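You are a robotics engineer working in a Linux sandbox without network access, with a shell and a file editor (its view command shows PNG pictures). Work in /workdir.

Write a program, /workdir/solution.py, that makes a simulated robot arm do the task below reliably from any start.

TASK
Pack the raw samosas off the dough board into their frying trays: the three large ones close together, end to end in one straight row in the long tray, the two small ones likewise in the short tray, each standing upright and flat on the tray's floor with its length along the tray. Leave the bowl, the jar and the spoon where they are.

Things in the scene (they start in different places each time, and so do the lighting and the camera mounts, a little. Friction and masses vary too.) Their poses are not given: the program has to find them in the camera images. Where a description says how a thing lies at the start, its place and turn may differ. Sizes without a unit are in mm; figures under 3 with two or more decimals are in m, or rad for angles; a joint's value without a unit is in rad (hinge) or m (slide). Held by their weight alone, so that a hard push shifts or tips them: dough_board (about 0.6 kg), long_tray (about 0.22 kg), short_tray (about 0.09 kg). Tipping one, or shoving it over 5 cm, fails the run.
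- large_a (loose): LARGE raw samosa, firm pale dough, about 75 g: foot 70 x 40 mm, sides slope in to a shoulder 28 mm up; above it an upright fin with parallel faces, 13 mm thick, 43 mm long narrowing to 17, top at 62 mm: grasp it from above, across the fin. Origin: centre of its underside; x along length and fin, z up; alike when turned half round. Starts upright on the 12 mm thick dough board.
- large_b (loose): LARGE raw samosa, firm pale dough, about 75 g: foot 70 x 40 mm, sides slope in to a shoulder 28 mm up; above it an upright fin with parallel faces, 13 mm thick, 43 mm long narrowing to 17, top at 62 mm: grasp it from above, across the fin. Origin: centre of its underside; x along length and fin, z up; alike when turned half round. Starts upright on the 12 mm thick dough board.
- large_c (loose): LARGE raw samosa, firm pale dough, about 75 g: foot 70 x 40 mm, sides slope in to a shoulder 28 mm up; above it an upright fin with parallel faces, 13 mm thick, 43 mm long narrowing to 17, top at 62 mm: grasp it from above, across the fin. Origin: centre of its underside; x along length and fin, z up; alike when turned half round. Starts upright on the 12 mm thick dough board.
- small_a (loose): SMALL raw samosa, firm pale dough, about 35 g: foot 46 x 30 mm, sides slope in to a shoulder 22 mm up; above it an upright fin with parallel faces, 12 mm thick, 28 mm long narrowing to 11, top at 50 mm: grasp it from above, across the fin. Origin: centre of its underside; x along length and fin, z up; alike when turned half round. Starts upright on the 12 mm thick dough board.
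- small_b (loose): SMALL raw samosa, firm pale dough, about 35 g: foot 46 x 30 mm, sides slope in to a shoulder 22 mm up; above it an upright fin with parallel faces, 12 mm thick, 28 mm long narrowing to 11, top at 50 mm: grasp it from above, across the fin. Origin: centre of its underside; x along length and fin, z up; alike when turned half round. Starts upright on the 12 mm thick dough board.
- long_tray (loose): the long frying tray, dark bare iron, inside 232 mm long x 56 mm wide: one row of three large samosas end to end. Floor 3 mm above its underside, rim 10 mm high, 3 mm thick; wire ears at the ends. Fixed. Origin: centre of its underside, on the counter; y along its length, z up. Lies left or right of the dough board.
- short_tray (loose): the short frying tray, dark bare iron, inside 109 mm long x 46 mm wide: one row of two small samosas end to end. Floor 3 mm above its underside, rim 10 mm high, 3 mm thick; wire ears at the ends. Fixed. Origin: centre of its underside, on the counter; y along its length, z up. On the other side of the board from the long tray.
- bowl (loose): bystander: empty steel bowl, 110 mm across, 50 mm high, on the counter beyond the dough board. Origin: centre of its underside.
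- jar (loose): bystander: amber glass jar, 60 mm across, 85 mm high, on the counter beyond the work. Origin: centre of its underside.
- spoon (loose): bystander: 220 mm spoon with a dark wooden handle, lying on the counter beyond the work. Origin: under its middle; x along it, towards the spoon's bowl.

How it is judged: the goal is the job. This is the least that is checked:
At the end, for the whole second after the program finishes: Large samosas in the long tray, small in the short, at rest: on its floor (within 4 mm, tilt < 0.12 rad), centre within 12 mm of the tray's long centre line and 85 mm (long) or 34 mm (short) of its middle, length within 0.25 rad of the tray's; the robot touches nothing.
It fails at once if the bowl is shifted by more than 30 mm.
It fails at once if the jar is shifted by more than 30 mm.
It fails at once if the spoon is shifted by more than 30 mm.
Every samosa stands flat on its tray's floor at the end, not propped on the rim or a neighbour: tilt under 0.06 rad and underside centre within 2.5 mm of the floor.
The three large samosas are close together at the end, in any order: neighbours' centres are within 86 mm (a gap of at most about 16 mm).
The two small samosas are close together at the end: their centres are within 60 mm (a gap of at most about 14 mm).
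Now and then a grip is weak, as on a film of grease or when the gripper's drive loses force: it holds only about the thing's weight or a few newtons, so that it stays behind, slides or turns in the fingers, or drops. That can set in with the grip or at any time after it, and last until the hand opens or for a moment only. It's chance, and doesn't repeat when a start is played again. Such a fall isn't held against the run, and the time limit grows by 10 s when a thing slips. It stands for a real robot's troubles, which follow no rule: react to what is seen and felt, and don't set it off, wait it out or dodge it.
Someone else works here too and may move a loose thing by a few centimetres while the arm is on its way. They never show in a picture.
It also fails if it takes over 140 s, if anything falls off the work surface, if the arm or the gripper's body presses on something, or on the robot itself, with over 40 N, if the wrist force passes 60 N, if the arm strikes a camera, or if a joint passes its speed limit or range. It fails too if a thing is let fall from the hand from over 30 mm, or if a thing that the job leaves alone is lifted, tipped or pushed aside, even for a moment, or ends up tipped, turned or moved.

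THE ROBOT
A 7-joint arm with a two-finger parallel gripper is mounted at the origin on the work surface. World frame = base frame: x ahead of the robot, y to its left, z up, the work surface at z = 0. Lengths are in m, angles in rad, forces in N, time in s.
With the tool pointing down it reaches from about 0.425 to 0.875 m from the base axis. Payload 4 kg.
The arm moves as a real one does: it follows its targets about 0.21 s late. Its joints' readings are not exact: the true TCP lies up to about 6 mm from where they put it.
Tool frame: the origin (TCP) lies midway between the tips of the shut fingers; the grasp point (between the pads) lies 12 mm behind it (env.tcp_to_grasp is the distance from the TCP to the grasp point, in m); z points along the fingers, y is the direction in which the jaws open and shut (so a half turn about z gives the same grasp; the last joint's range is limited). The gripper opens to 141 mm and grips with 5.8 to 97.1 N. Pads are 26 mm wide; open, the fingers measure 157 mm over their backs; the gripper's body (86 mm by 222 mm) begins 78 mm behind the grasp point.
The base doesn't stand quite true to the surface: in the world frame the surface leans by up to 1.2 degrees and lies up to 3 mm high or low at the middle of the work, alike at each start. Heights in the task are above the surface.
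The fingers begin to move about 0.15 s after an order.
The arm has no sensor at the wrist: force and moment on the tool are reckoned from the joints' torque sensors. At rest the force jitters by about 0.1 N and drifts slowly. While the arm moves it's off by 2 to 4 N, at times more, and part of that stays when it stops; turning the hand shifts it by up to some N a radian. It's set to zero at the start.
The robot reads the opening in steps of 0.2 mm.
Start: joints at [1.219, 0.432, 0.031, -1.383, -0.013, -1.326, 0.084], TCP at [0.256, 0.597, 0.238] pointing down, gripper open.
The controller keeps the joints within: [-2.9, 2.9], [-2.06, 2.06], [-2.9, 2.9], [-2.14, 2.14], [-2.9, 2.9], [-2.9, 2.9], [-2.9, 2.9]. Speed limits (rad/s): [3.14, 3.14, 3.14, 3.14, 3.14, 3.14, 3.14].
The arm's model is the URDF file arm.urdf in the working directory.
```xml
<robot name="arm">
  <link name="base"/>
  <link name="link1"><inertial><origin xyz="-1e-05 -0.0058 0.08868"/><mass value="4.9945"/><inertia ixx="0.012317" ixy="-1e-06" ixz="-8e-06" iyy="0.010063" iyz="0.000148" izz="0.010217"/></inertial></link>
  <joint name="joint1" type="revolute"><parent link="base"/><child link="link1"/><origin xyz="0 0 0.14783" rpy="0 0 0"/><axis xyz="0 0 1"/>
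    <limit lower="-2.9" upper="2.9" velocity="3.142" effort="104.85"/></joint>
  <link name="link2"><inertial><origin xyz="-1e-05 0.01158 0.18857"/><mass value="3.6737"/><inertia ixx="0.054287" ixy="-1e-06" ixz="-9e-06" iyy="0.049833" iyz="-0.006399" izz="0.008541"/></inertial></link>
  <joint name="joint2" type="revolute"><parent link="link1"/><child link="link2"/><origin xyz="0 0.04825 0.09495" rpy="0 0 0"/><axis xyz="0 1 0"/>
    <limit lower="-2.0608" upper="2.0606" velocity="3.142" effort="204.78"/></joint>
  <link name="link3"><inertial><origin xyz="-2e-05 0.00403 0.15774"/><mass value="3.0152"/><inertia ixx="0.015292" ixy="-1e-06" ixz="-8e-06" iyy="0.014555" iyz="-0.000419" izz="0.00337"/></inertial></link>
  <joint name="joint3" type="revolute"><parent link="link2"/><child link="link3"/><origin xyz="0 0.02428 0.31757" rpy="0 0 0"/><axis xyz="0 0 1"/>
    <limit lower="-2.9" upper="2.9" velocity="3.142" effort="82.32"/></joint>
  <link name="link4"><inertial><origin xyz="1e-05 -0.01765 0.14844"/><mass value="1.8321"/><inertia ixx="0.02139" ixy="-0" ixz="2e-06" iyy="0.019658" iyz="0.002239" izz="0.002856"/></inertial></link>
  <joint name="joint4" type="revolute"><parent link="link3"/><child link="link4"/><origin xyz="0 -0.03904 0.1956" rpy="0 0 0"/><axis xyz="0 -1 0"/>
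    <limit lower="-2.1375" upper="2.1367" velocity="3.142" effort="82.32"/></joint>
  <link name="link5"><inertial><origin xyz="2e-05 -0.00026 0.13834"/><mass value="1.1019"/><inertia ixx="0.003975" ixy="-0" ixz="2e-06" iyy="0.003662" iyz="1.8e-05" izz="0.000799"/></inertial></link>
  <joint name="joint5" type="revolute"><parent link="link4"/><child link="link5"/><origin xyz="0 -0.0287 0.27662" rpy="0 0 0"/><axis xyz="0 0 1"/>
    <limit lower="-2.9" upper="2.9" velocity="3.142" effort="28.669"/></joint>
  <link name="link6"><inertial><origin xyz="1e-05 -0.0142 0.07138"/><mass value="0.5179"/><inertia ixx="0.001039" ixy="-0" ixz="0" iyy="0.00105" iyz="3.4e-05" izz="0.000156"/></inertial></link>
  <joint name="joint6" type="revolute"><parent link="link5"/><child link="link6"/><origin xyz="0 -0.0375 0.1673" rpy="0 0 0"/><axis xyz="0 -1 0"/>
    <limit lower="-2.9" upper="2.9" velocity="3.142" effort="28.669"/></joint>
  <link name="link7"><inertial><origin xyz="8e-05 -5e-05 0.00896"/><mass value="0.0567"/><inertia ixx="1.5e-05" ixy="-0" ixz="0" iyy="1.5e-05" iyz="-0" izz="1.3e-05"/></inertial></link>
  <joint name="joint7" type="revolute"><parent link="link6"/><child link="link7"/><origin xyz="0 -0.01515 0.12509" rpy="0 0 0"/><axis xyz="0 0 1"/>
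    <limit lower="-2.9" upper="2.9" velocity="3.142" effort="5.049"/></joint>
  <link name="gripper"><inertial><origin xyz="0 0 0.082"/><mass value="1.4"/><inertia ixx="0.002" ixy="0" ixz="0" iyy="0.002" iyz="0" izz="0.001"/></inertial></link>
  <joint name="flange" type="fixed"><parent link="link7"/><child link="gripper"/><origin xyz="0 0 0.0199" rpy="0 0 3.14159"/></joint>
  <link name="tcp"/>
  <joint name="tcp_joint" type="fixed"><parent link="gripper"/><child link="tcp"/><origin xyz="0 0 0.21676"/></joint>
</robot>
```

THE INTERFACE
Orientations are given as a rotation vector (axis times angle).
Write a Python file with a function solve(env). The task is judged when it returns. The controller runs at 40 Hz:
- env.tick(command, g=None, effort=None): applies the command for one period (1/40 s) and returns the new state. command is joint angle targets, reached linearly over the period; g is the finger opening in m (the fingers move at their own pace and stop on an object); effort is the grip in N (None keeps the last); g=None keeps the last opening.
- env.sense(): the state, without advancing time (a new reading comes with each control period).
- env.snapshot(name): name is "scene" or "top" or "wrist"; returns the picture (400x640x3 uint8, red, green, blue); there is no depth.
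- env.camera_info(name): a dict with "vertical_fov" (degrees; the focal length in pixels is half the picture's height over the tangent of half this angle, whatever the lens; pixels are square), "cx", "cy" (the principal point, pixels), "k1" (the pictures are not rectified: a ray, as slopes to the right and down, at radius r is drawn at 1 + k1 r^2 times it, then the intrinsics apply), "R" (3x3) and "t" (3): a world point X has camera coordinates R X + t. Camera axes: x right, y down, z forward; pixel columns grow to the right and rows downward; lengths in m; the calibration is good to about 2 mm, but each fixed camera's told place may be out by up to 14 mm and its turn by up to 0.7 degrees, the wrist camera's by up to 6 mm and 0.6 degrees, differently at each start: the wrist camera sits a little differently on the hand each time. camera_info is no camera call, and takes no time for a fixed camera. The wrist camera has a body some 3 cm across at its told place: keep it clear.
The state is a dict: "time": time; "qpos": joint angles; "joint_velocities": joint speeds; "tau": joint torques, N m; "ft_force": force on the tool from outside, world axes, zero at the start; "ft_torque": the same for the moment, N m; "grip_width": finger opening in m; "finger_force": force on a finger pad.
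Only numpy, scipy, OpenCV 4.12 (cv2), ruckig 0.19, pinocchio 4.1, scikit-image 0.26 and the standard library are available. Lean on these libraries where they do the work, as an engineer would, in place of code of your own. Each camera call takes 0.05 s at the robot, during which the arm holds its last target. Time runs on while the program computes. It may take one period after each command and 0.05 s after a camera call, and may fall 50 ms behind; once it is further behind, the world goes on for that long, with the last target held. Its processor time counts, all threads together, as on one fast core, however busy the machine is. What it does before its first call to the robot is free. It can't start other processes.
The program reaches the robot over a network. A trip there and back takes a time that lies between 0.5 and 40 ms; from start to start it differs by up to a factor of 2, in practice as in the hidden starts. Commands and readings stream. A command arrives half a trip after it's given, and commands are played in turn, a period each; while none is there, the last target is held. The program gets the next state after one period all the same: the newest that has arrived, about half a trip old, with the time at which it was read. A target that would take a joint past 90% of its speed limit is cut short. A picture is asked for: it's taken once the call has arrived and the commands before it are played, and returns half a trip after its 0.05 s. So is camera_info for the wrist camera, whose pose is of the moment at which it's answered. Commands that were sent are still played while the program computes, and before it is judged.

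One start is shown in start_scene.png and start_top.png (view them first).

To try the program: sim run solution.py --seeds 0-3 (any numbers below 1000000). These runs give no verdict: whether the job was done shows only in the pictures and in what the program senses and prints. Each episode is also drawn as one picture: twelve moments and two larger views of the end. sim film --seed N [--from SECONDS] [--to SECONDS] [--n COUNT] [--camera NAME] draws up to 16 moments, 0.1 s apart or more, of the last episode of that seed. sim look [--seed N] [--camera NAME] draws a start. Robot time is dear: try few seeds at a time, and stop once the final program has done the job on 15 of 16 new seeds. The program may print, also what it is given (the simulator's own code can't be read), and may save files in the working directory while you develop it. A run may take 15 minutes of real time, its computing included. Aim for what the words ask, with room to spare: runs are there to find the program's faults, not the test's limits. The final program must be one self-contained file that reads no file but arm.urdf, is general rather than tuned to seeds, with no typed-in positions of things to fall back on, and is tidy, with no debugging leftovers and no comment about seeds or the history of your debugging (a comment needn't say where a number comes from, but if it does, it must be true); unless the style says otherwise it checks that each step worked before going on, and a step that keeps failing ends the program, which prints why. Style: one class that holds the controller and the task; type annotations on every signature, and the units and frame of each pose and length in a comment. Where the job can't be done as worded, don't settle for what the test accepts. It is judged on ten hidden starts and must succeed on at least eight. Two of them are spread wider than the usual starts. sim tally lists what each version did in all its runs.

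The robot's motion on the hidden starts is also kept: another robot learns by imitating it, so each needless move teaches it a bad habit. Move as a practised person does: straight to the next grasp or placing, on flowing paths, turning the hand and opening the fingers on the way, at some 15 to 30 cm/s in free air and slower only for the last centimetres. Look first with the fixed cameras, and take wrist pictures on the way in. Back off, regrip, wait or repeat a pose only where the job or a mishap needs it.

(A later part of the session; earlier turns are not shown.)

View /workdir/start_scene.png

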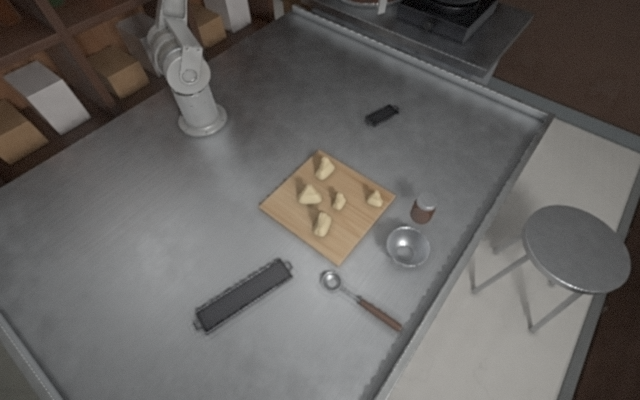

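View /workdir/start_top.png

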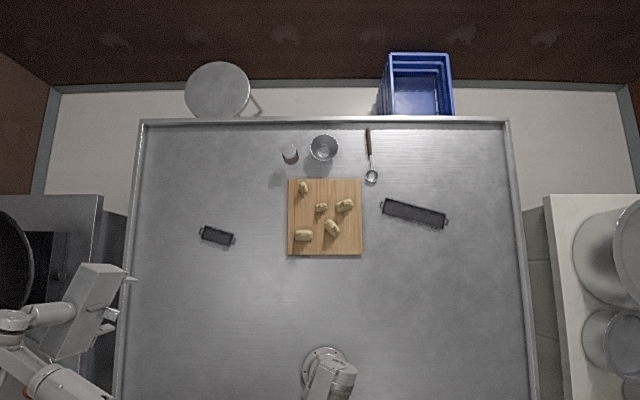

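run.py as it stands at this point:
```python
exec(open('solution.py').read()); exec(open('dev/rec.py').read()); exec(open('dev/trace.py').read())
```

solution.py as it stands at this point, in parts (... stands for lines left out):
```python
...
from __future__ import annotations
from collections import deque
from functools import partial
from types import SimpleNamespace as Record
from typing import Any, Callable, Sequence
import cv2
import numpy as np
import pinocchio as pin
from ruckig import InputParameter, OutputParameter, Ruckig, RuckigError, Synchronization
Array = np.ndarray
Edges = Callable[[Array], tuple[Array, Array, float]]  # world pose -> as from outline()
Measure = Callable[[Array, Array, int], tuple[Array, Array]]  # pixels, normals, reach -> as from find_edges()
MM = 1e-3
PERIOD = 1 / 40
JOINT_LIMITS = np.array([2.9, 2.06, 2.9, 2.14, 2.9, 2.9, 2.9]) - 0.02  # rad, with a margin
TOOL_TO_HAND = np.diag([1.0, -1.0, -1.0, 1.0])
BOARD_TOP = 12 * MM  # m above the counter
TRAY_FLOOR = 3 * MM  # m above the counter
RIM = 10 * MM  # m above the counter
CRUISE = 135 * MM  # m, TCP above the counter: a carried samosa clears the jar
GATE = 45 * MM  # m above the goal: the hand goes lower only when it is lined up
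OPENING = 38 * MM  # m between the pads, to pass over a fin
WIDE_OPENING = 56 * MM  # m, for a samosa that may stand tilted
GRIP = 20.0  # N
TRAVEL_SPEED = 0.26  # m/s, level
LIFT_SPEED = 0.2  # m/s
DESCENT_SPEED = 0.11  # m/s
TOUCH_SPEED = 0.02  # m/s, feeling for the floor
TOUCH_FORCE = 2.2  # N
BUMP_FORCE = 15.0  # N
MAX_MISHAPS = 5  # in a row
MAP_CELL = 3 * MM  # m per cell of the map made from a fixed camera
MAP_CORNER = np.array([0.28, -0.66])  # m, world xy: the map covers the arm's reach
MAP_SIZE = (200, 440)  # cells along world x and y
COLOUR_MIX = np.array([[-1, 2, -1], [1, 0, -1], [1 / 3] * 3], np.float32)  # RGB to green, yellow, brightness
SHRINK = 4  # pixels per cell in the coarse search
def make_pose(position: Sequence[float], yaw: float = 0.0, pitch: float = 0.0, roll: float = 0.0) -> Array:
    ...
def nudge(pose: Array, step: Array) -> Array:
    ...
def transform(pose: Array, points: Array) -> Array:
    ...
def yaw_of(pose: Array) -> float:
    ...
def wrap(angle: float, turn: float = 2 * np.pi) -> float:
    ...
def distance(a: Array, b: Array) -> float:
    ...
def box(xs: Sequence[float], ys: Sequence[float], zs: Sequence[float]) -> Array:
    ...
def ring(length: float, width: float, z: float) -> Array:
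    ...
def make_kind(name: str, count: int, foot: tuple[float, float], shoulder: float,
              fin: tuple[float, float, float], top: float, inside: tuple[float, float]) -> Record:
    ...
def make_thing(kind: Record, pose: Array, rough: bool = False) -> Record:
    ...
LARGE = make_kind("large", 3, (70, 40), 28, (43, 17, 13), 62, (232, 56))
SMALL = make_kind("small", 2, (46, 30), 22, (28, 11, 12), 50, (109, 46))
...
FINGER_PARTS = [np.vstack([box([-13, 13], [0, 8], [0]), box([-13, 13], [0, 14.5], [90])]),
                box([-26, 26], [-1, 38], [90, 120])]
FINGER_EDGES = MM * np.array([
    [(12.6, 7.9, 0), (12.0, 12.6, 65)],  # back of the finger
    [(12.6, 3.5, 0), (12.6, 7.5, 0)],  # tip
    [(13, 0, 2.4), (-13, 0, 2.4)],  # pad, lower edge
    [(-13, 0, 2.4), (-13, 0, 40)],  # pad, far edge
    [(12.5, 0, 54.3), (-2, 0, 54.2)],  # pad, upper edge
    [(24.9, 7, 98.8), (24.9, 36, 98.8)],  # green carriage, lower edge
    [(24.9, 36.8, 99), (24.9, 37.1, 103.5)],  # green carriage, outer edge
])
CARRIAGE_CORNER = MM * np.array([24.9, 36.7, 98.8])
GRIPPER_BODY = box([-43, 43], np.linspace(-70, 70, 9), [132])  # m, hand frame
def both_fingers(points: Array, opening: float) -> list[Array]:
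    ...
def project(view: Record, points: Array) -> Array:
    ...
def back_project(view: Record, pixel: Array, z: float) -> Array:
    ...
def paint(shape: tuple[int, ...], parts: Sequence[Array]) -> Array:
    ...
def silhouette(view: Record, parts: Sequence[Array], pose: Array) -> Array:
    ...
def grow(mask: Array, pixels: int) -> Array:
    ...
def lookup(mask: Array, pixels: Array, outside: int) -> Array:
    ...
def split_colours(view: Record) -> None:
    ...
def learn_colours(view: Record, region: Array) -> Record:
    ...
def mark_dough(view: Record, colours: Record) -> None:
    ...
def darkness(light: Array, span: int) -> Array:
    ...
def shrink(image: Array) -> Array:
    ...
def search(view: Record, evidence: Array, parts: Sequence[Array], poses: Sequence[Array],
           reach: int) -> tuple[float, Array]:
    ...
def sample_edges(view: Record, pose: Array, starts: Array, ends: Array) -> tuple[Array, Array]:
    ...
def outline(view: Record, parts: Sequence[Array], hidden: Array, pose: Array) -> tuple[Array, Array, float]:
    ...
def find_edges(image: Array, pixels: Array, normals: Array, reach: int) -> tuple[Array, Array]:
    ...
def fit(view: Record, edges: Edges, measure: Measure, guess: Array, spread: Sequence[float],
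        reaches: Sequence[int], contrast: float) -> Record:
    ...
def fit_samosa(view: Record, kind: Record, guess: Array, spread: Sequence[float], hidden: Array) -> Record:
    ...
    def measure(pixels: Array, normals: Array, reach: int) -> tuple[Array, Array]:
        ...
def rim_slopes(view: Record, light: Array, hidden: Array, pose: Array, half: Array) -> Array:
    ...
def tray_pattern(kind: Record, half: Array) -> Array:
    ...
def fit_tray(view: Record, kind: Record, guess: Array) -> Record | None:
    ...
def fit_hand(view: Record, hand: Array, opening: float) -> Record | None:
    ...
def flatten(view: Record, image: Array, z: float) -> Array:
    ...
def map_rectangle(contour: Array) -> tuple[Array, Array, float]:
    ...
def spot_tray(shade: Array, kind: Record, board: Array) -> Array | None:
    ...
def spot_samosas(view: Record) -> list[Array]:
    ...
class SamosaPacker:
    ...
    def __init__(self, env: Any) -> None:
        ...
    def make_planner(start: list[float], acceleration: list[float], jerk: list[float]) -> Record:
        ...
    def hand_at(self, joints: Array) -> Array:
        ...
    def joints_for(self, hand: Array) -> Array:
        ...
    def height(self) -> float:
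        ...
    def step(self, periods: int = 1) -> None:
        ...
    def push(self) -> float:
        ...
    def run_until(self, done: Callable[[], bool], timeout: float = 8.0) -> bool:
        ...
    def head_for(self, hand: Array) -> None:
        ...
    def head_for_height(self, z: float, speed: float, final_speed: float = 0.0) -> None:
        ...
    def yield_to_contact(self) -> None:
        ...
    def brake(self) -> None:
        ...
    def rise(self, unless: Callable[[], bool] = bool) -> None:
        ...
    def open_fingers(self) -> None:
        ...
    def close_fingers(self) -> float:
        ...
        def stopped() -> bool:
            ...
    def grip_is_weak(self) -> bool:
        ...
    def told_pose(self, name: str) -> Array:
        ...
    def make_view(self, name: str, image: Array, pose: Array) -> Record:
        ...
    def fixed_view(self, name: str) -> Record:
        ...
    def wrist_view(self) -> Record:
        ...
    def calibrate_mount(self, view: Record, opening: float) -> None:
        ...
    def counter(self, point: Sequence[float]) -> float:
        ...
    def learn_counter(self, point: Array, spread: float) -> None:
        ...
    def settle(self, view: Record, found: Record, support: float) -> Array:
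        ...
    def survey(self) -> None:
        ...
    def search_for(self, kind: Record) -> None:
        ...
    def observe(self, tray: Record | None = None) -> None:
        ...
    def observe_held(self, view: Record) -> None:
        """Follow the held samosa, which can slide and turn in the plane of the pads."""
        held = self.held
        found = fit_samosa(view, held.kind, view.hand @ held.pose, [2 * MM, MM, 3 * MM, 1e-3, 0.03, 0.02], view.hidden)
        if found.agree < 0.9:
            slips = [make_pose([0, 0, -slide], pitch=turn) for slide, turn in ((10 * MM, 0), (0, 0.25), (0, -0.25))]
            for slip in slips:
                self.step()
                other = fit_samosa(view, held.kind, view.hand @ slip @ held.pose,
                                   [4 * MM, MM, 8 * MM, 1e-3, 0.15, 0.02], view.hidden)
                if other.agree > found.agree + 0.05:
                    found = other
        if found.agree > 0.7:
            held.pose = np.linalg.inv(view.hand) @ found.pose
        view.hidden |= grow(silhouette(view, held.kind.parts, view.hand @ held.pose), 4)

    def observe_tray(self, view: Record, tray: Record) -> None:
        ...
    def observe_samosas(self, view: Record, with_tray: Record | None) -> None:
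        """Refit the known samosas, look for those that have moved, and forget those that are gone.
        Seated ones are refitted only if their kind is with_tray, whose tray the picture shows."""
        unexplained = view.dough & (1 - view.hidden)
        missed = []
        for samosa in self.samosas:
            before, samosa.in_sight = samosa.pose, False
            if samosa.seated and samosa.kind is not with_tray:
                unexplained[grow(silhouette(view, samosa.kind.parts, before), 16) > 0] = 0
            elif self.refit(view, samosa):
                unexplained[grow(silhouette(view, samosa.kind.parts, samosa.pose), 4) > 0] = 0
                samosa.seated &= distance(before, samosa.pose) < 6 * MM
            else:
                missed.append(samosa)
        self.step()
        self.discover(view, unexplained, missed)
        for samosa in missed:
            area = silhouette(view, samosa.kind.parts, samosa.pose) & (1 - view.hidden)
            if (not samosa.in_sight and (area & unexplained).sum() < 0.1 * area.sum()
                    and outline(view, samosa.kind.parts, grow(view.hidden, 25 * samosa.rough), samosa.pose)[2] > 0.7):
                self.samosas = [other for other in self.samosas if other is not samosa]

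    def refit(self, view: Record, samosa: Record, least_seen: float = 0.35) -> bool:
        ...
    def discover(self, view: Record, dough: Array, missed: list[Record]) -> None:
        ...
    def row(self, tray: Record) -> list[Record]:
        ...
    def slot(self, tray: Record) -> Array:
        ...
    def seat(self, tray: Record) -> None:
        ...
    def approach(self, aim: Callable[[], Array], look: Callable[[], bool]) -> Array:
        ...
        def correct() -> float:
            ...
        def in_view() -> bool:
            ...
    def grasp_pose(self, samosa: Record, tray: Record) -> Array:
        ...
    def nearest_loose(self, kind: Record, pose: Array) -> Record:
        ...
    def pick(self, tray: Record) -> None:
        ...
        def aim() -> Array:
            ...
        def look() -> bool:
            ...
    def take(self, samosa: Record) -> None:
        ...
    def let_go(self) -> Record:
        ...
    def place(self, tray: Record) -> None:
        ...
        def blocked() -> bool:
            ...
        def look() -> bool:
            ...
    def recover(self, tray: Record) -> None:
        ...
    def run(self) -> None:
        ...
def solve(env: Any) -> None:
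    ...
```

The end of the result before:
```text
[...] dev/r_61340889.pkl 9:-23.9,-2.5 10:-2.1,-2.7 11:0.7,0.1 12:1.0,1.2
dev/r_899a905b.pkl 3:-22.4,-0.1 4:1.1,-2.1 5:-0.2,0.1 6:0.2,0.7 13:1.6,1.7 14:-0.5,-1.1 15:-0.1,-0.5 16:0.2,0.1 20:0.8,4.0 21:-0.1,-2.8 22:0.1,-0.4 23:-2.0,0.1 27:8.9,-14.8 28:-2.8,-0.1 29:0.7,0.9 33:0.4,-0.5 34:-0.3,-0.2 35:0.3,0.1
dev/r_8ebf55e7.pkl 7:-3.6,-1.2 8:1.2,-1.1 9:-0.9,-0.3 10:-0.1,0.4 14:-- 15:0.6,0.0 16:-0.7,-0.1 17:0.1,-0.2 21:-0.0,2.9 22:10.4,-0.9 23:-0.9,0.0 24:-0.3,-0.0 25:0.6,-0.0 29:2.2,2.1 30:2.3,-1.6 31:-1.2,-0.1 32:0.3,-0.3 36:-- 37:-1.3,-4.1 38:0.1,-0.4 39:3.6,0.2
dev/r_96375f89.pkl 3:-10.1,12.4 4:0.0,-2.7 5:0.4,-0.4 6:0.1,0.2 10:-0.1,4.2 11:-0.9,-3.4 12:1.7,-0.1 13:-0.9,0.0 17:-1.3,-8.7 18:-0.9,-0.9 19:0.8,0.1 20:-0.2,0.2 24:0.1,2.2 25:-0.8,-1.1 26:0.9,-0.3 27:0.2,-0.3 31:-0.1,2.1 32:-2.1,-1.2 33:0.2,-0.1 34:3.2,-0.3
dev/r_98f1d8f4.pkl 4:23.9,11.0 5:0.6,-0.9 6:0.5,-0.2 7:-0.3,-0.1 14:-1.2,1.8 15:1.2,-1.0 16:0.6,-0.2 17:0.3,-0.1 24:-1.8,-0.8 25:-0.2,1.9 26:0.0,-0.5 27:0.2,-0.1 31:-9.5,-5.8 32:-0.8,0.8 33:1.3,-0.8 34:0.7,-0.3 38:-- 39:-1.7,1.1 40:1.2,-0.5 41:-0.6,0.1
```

```bash
cd /workdir; python3 - <<'E'
s=open('solution.py').read()
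def rep(a,b):
    global s
    assert a in s,a
    s=s.replace(a,b)
rep("if found.agree < 0.9:\n            slips","if found.agree < 0.85:\n            slips")
rep("if other.agree > found.agree + 0.05:","if other.agree > max(found.agree + 0.08, 0.85):")
rep('''        for samosa in self.samosas:
            before, samosa.in_sight = samosa.pose, False
''','''        for samosa in self.samosas:
            samosa.in_sight = False
        for samosa in self.samosas:
            before = samosa.pose
''')
open('solution.py','w').write(s)
E
mkdir -p dev/old; cp dev/r_* dev/old/; sim run run.py --seeds 1,6,7,8,9,10 | grep -v drawn
```

```text
seed 1: ran (54.46 s, 0.05 s of it while the program computed)
  peaks (forces smoothed over 0.04 s; joint_speed as a share of its limit): {'wrist_N': 11.3, 'joint_speed': 0.47}
  printed:
      touch t18.3 push 3.2 foot-floor 0.5 held [  0.8   0.2 -26.4] plane [-0.0018  0.0033  0.0047] ff 20
      touch t27.8 push 3.5 foot-floor -0.5 held [  1.    0.4 -26.6] plane [-0.0022  0.0023  0.0093] ff 20
      touch t36.1 push 3.8 foot-floor 1.2 held [  1.2  -0.  -32.1] plane [-0.0018  0.004   0.0079] ff 20
      touch t43.6 push 4.0 foot-floor 1.1 held [ -0.    0.  -34.1] plane [-0.0017  0.005   0.0065] ff 20
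    47.4 s: the grip is weak
      touch t52.0 push 4.0 foot-floor 0.8 held [  0.2  -0.  -33.1] plane [-0.0016  0.0062  0.0057] ff 20
       large [[75.2, 2.0, 0.004], [-0.4, 0.4, -0.001], [-76.0, 0.4, 0.001]]
       small [[25.5, -0.3, 0.006], [-26.0, -1.4, 0.005]]
       mount 3 [ 86.7   0.5 197.2]
    All five samosas are packed.
    log dev/r_61340889.pkl
seed 6: ran (37.78 s)
  peaks (forces smoothed over 0.04 s; joint_speed as a share of its limit): {'wrist_N': 20.31, 'joint_speed': 0.42}
  printed:
      touch t7.3 push 3.5 foot-floor 4.3 held [  0.8   0.1 -31.7] plane [-0.0005  0.0003 -0.0004] ff 20
      touch t14.7 push 3.8 foot-floor 2.5 held [  1.2   0.2 -32.7] plane [-0.0016 -0.0028  0.0056] ff 20
      touch t21.6 push 5.2 foot-floor 1.7 held [  0.4   0.1 -33.6] plane [-0.0017 -0.0042  0.0064] ff 20
      touch t28.7 push 4.9 foot-floor 1.2 held [  0.3  -0.1 -26.5] plane [-0.0013 -0.0052  0.0053] ff 20
      touch t35.3 push 3.9 foot-floor 1.2 held [  0.7  -0.1 -27.2] plane [-0.0011 -0.0066  0.0036] ff 20
       large [[75.3, -0.9, 0.002], [2.0, -0.9, 0.008], [-75.2, -0.8, 0.003]]
       small [[27.2, 0.3, 0.02], [-24.8, 0.8, -0.004]]
       mount 3 [ 84.4   6.3 193.8]
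    All five samosas are packed.
    log dev/r_2e97e816.pkl
seed 7: ran (43.31 s, 0.06 s of it while the program computed)
  peaks (forces smoothed over 0.04 s; joint_speed as a share of its limit): {'wrist_N': 21.55, 'joint_speed': 0.49}
  printed:
      touch t10.2 push 2.9 foot-floor 3.7 held [  0.4   0.1 -32.7] plane [-0.0003  0.0011 -0.0028] ff 20
      touch t18.2 push 3.3 foot-floor 4.4 held [  1.2   0.1 -31.7] plane [-0.0007  0.0007  0.0002] ff 20
      touch t25.9 push 2.9 foot-floor 2.3 held [  0.5   0.1 -33.2] plane [-0.0009  0.0014  0.0022] ff 20
      touch t33.5 push 5.6 foot-floor 2.6 held [  0.6   0.2 -27.4] plane [-0.001   0.0007  0.0029] ff 20
      touch t40.8 push 6.5 foot-floor 0.7 held [  0.4  -0.1 -28. ] plane [-0.0008 -0.0004  0.0024] ff 20
       large [[75.5, -0.7, -0.005], [1.6, -0.9, -0.002], [-75.4, -0.6, -0.0]]
       small [[26.5, 1.0, 0.006], [-26.1, 1.0, 0.004]]
       mount 3 [ 84.1   1.8 196.8]
    All five samosas are packed.
    log dev/r_f35a5fa2.pkl
seed 8: ran (40.68 s, 0.06 s of it while the program computed)
  peaks (forces smoothed over 0.04 s; joint_speed as a share of its limit): {'wrist_N': 18.55, 'joint_speed': 0.39}; upsets: ['long_tray was moved 16 mm at 19.8 s']
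  printed:
      touch t7.1 push 3.0 foot-floor 2.7 held [  0.1  -0.  -26.7] plane [-0.0007 -0.0026 -0.0009] ff 20
      touch t13.6 push 3.8 foot-floor 1.4 held [  0.5   0.1 -27.6] plane [-0.001  -0.0034  0.0038] ff 20
      touch t22.0 push 4.0 foot-floor 0.5 held [  0.1   0.1 -33.9] plane [-0.0012 -0.0076  0.0053] ff 20
      touch t30.0 push 3.3 foot-floor 1.3 held [  0.7  -0.1 -33.6] plane [-0.0014 -0.0075  0.0057] ff 20
      touch t38.2 push 4.8 foot-floor 1.0 held [  0.4  -0.3 -33.9] plane [-0.0014 -0.0081  0.0055] ff 20
       large [[77.3, 0.1, -0.005], [3.4, 0.3, -0.012], [-72.6, 1.4, -0.015]]
       small [[26.4, -0.3, 0.021], [-25.1, -0.6, 0.003]]
       mount 3 [ 85.9   2.2 196.8]
    All five samosas are packed.
    log dev/r_33845a0b.pkl
seed 9: ran (52.21 s)
  peaks (forces smoothed over 0.04 s; joint_speed as a share of its limit): {'wrist_N': 14.44, 'joint_speed': 0.43}; upsets: ['long_tray was moved 22 mm at 32.1 s']
  printed:
      touch t15.4 push 2.4 foot-floor 2.8 held [  0.7   0.1 -26.7] plane [-0.001   0.0001 -0.0002] ff 20
    19.7 s: the grip is weak
    20.1 s: the samosa slipped out of the fingers
      touch t26.4 push 6.3 foot-floor -3.6 held [  1.7   0.  -28.8] plane [-0.0018 -0.0007  0.0053] ff 20
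      touch t34.3 push 2.5 foot-floor 1.5 held [  0.7  -0.  -32.7] plane [-0.0015 -0.003   0.0058] ff 20
      touch t42.0 push 4.6 foot-floor 0.9 held [ -0.1  -0.2 -34.3] plane [-0.0015 -0.0032  0.0054] ff 20
      touch t49.8 push 5.6 foot-floor 1.6 held [  0.7  -0.  -32.6] plane [-0.0015 -0.0029  0.0053] ff 20
       large [[76.7, 1.0, 0.002], [3.7, 0.5, -0.006], [-73.2, 1.1, -0.005]]
       small [[25.4, -0.6, -0.007], [-25.8, -0.5, 0.009]]
       mount 3 [ 85.4   6.5 195.9]
    All five samosas are packed.
    log dev/r_144479a4.pkl
seed 10: ran (40.35 s)
  peaks (forces smoothed over 0.04 s; joint_speed as a share of its limit): {'wrist_N': 15.07, 'joint_speed': 0.42}
  printed:
      touch t7.7 push 3.9 foot-floor 4.5 held [  0.2   0.  -32.5] plane [-0.0011  0.0008  0.0003] ff 20
      touch t15.1 push 4.5 foot-floor 2.8 held [  0.9  -0.  -32.5] plane [-0.0011 -0.0019  0.0034] ff 20
      touch t22.4 push 3.8 foot-floor 2.0 held [ -0.   -0.  -33.5] plane [-0.0013 -0.0043  0.0049] ff 20
      touch t30.5 push 3.4 foot-floor -3.0 held [  0.4   0.  -27. ] plane [-0.0012 -0.0054  0.0046] ff 20
      touch t37.9 push 4.8 foot-floor 1.5 held [  1.1  -0.1 -26.8] plane [-0.0012 -0.006   0.0042] ff 20
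       large [[76.8, 0.0, -0.003], [2.1, -0.2, 0.002], [-74.8, -0.4, -0.012]]
       small [[26.4, 0.5, 0.001], [-26.0, 0.4, -0.004]]
       mount 3 [ 88.1   0.8 201. ]
    All five samosas are packed.
    log dev/r_c0e23b5c.pkl
6 run
```

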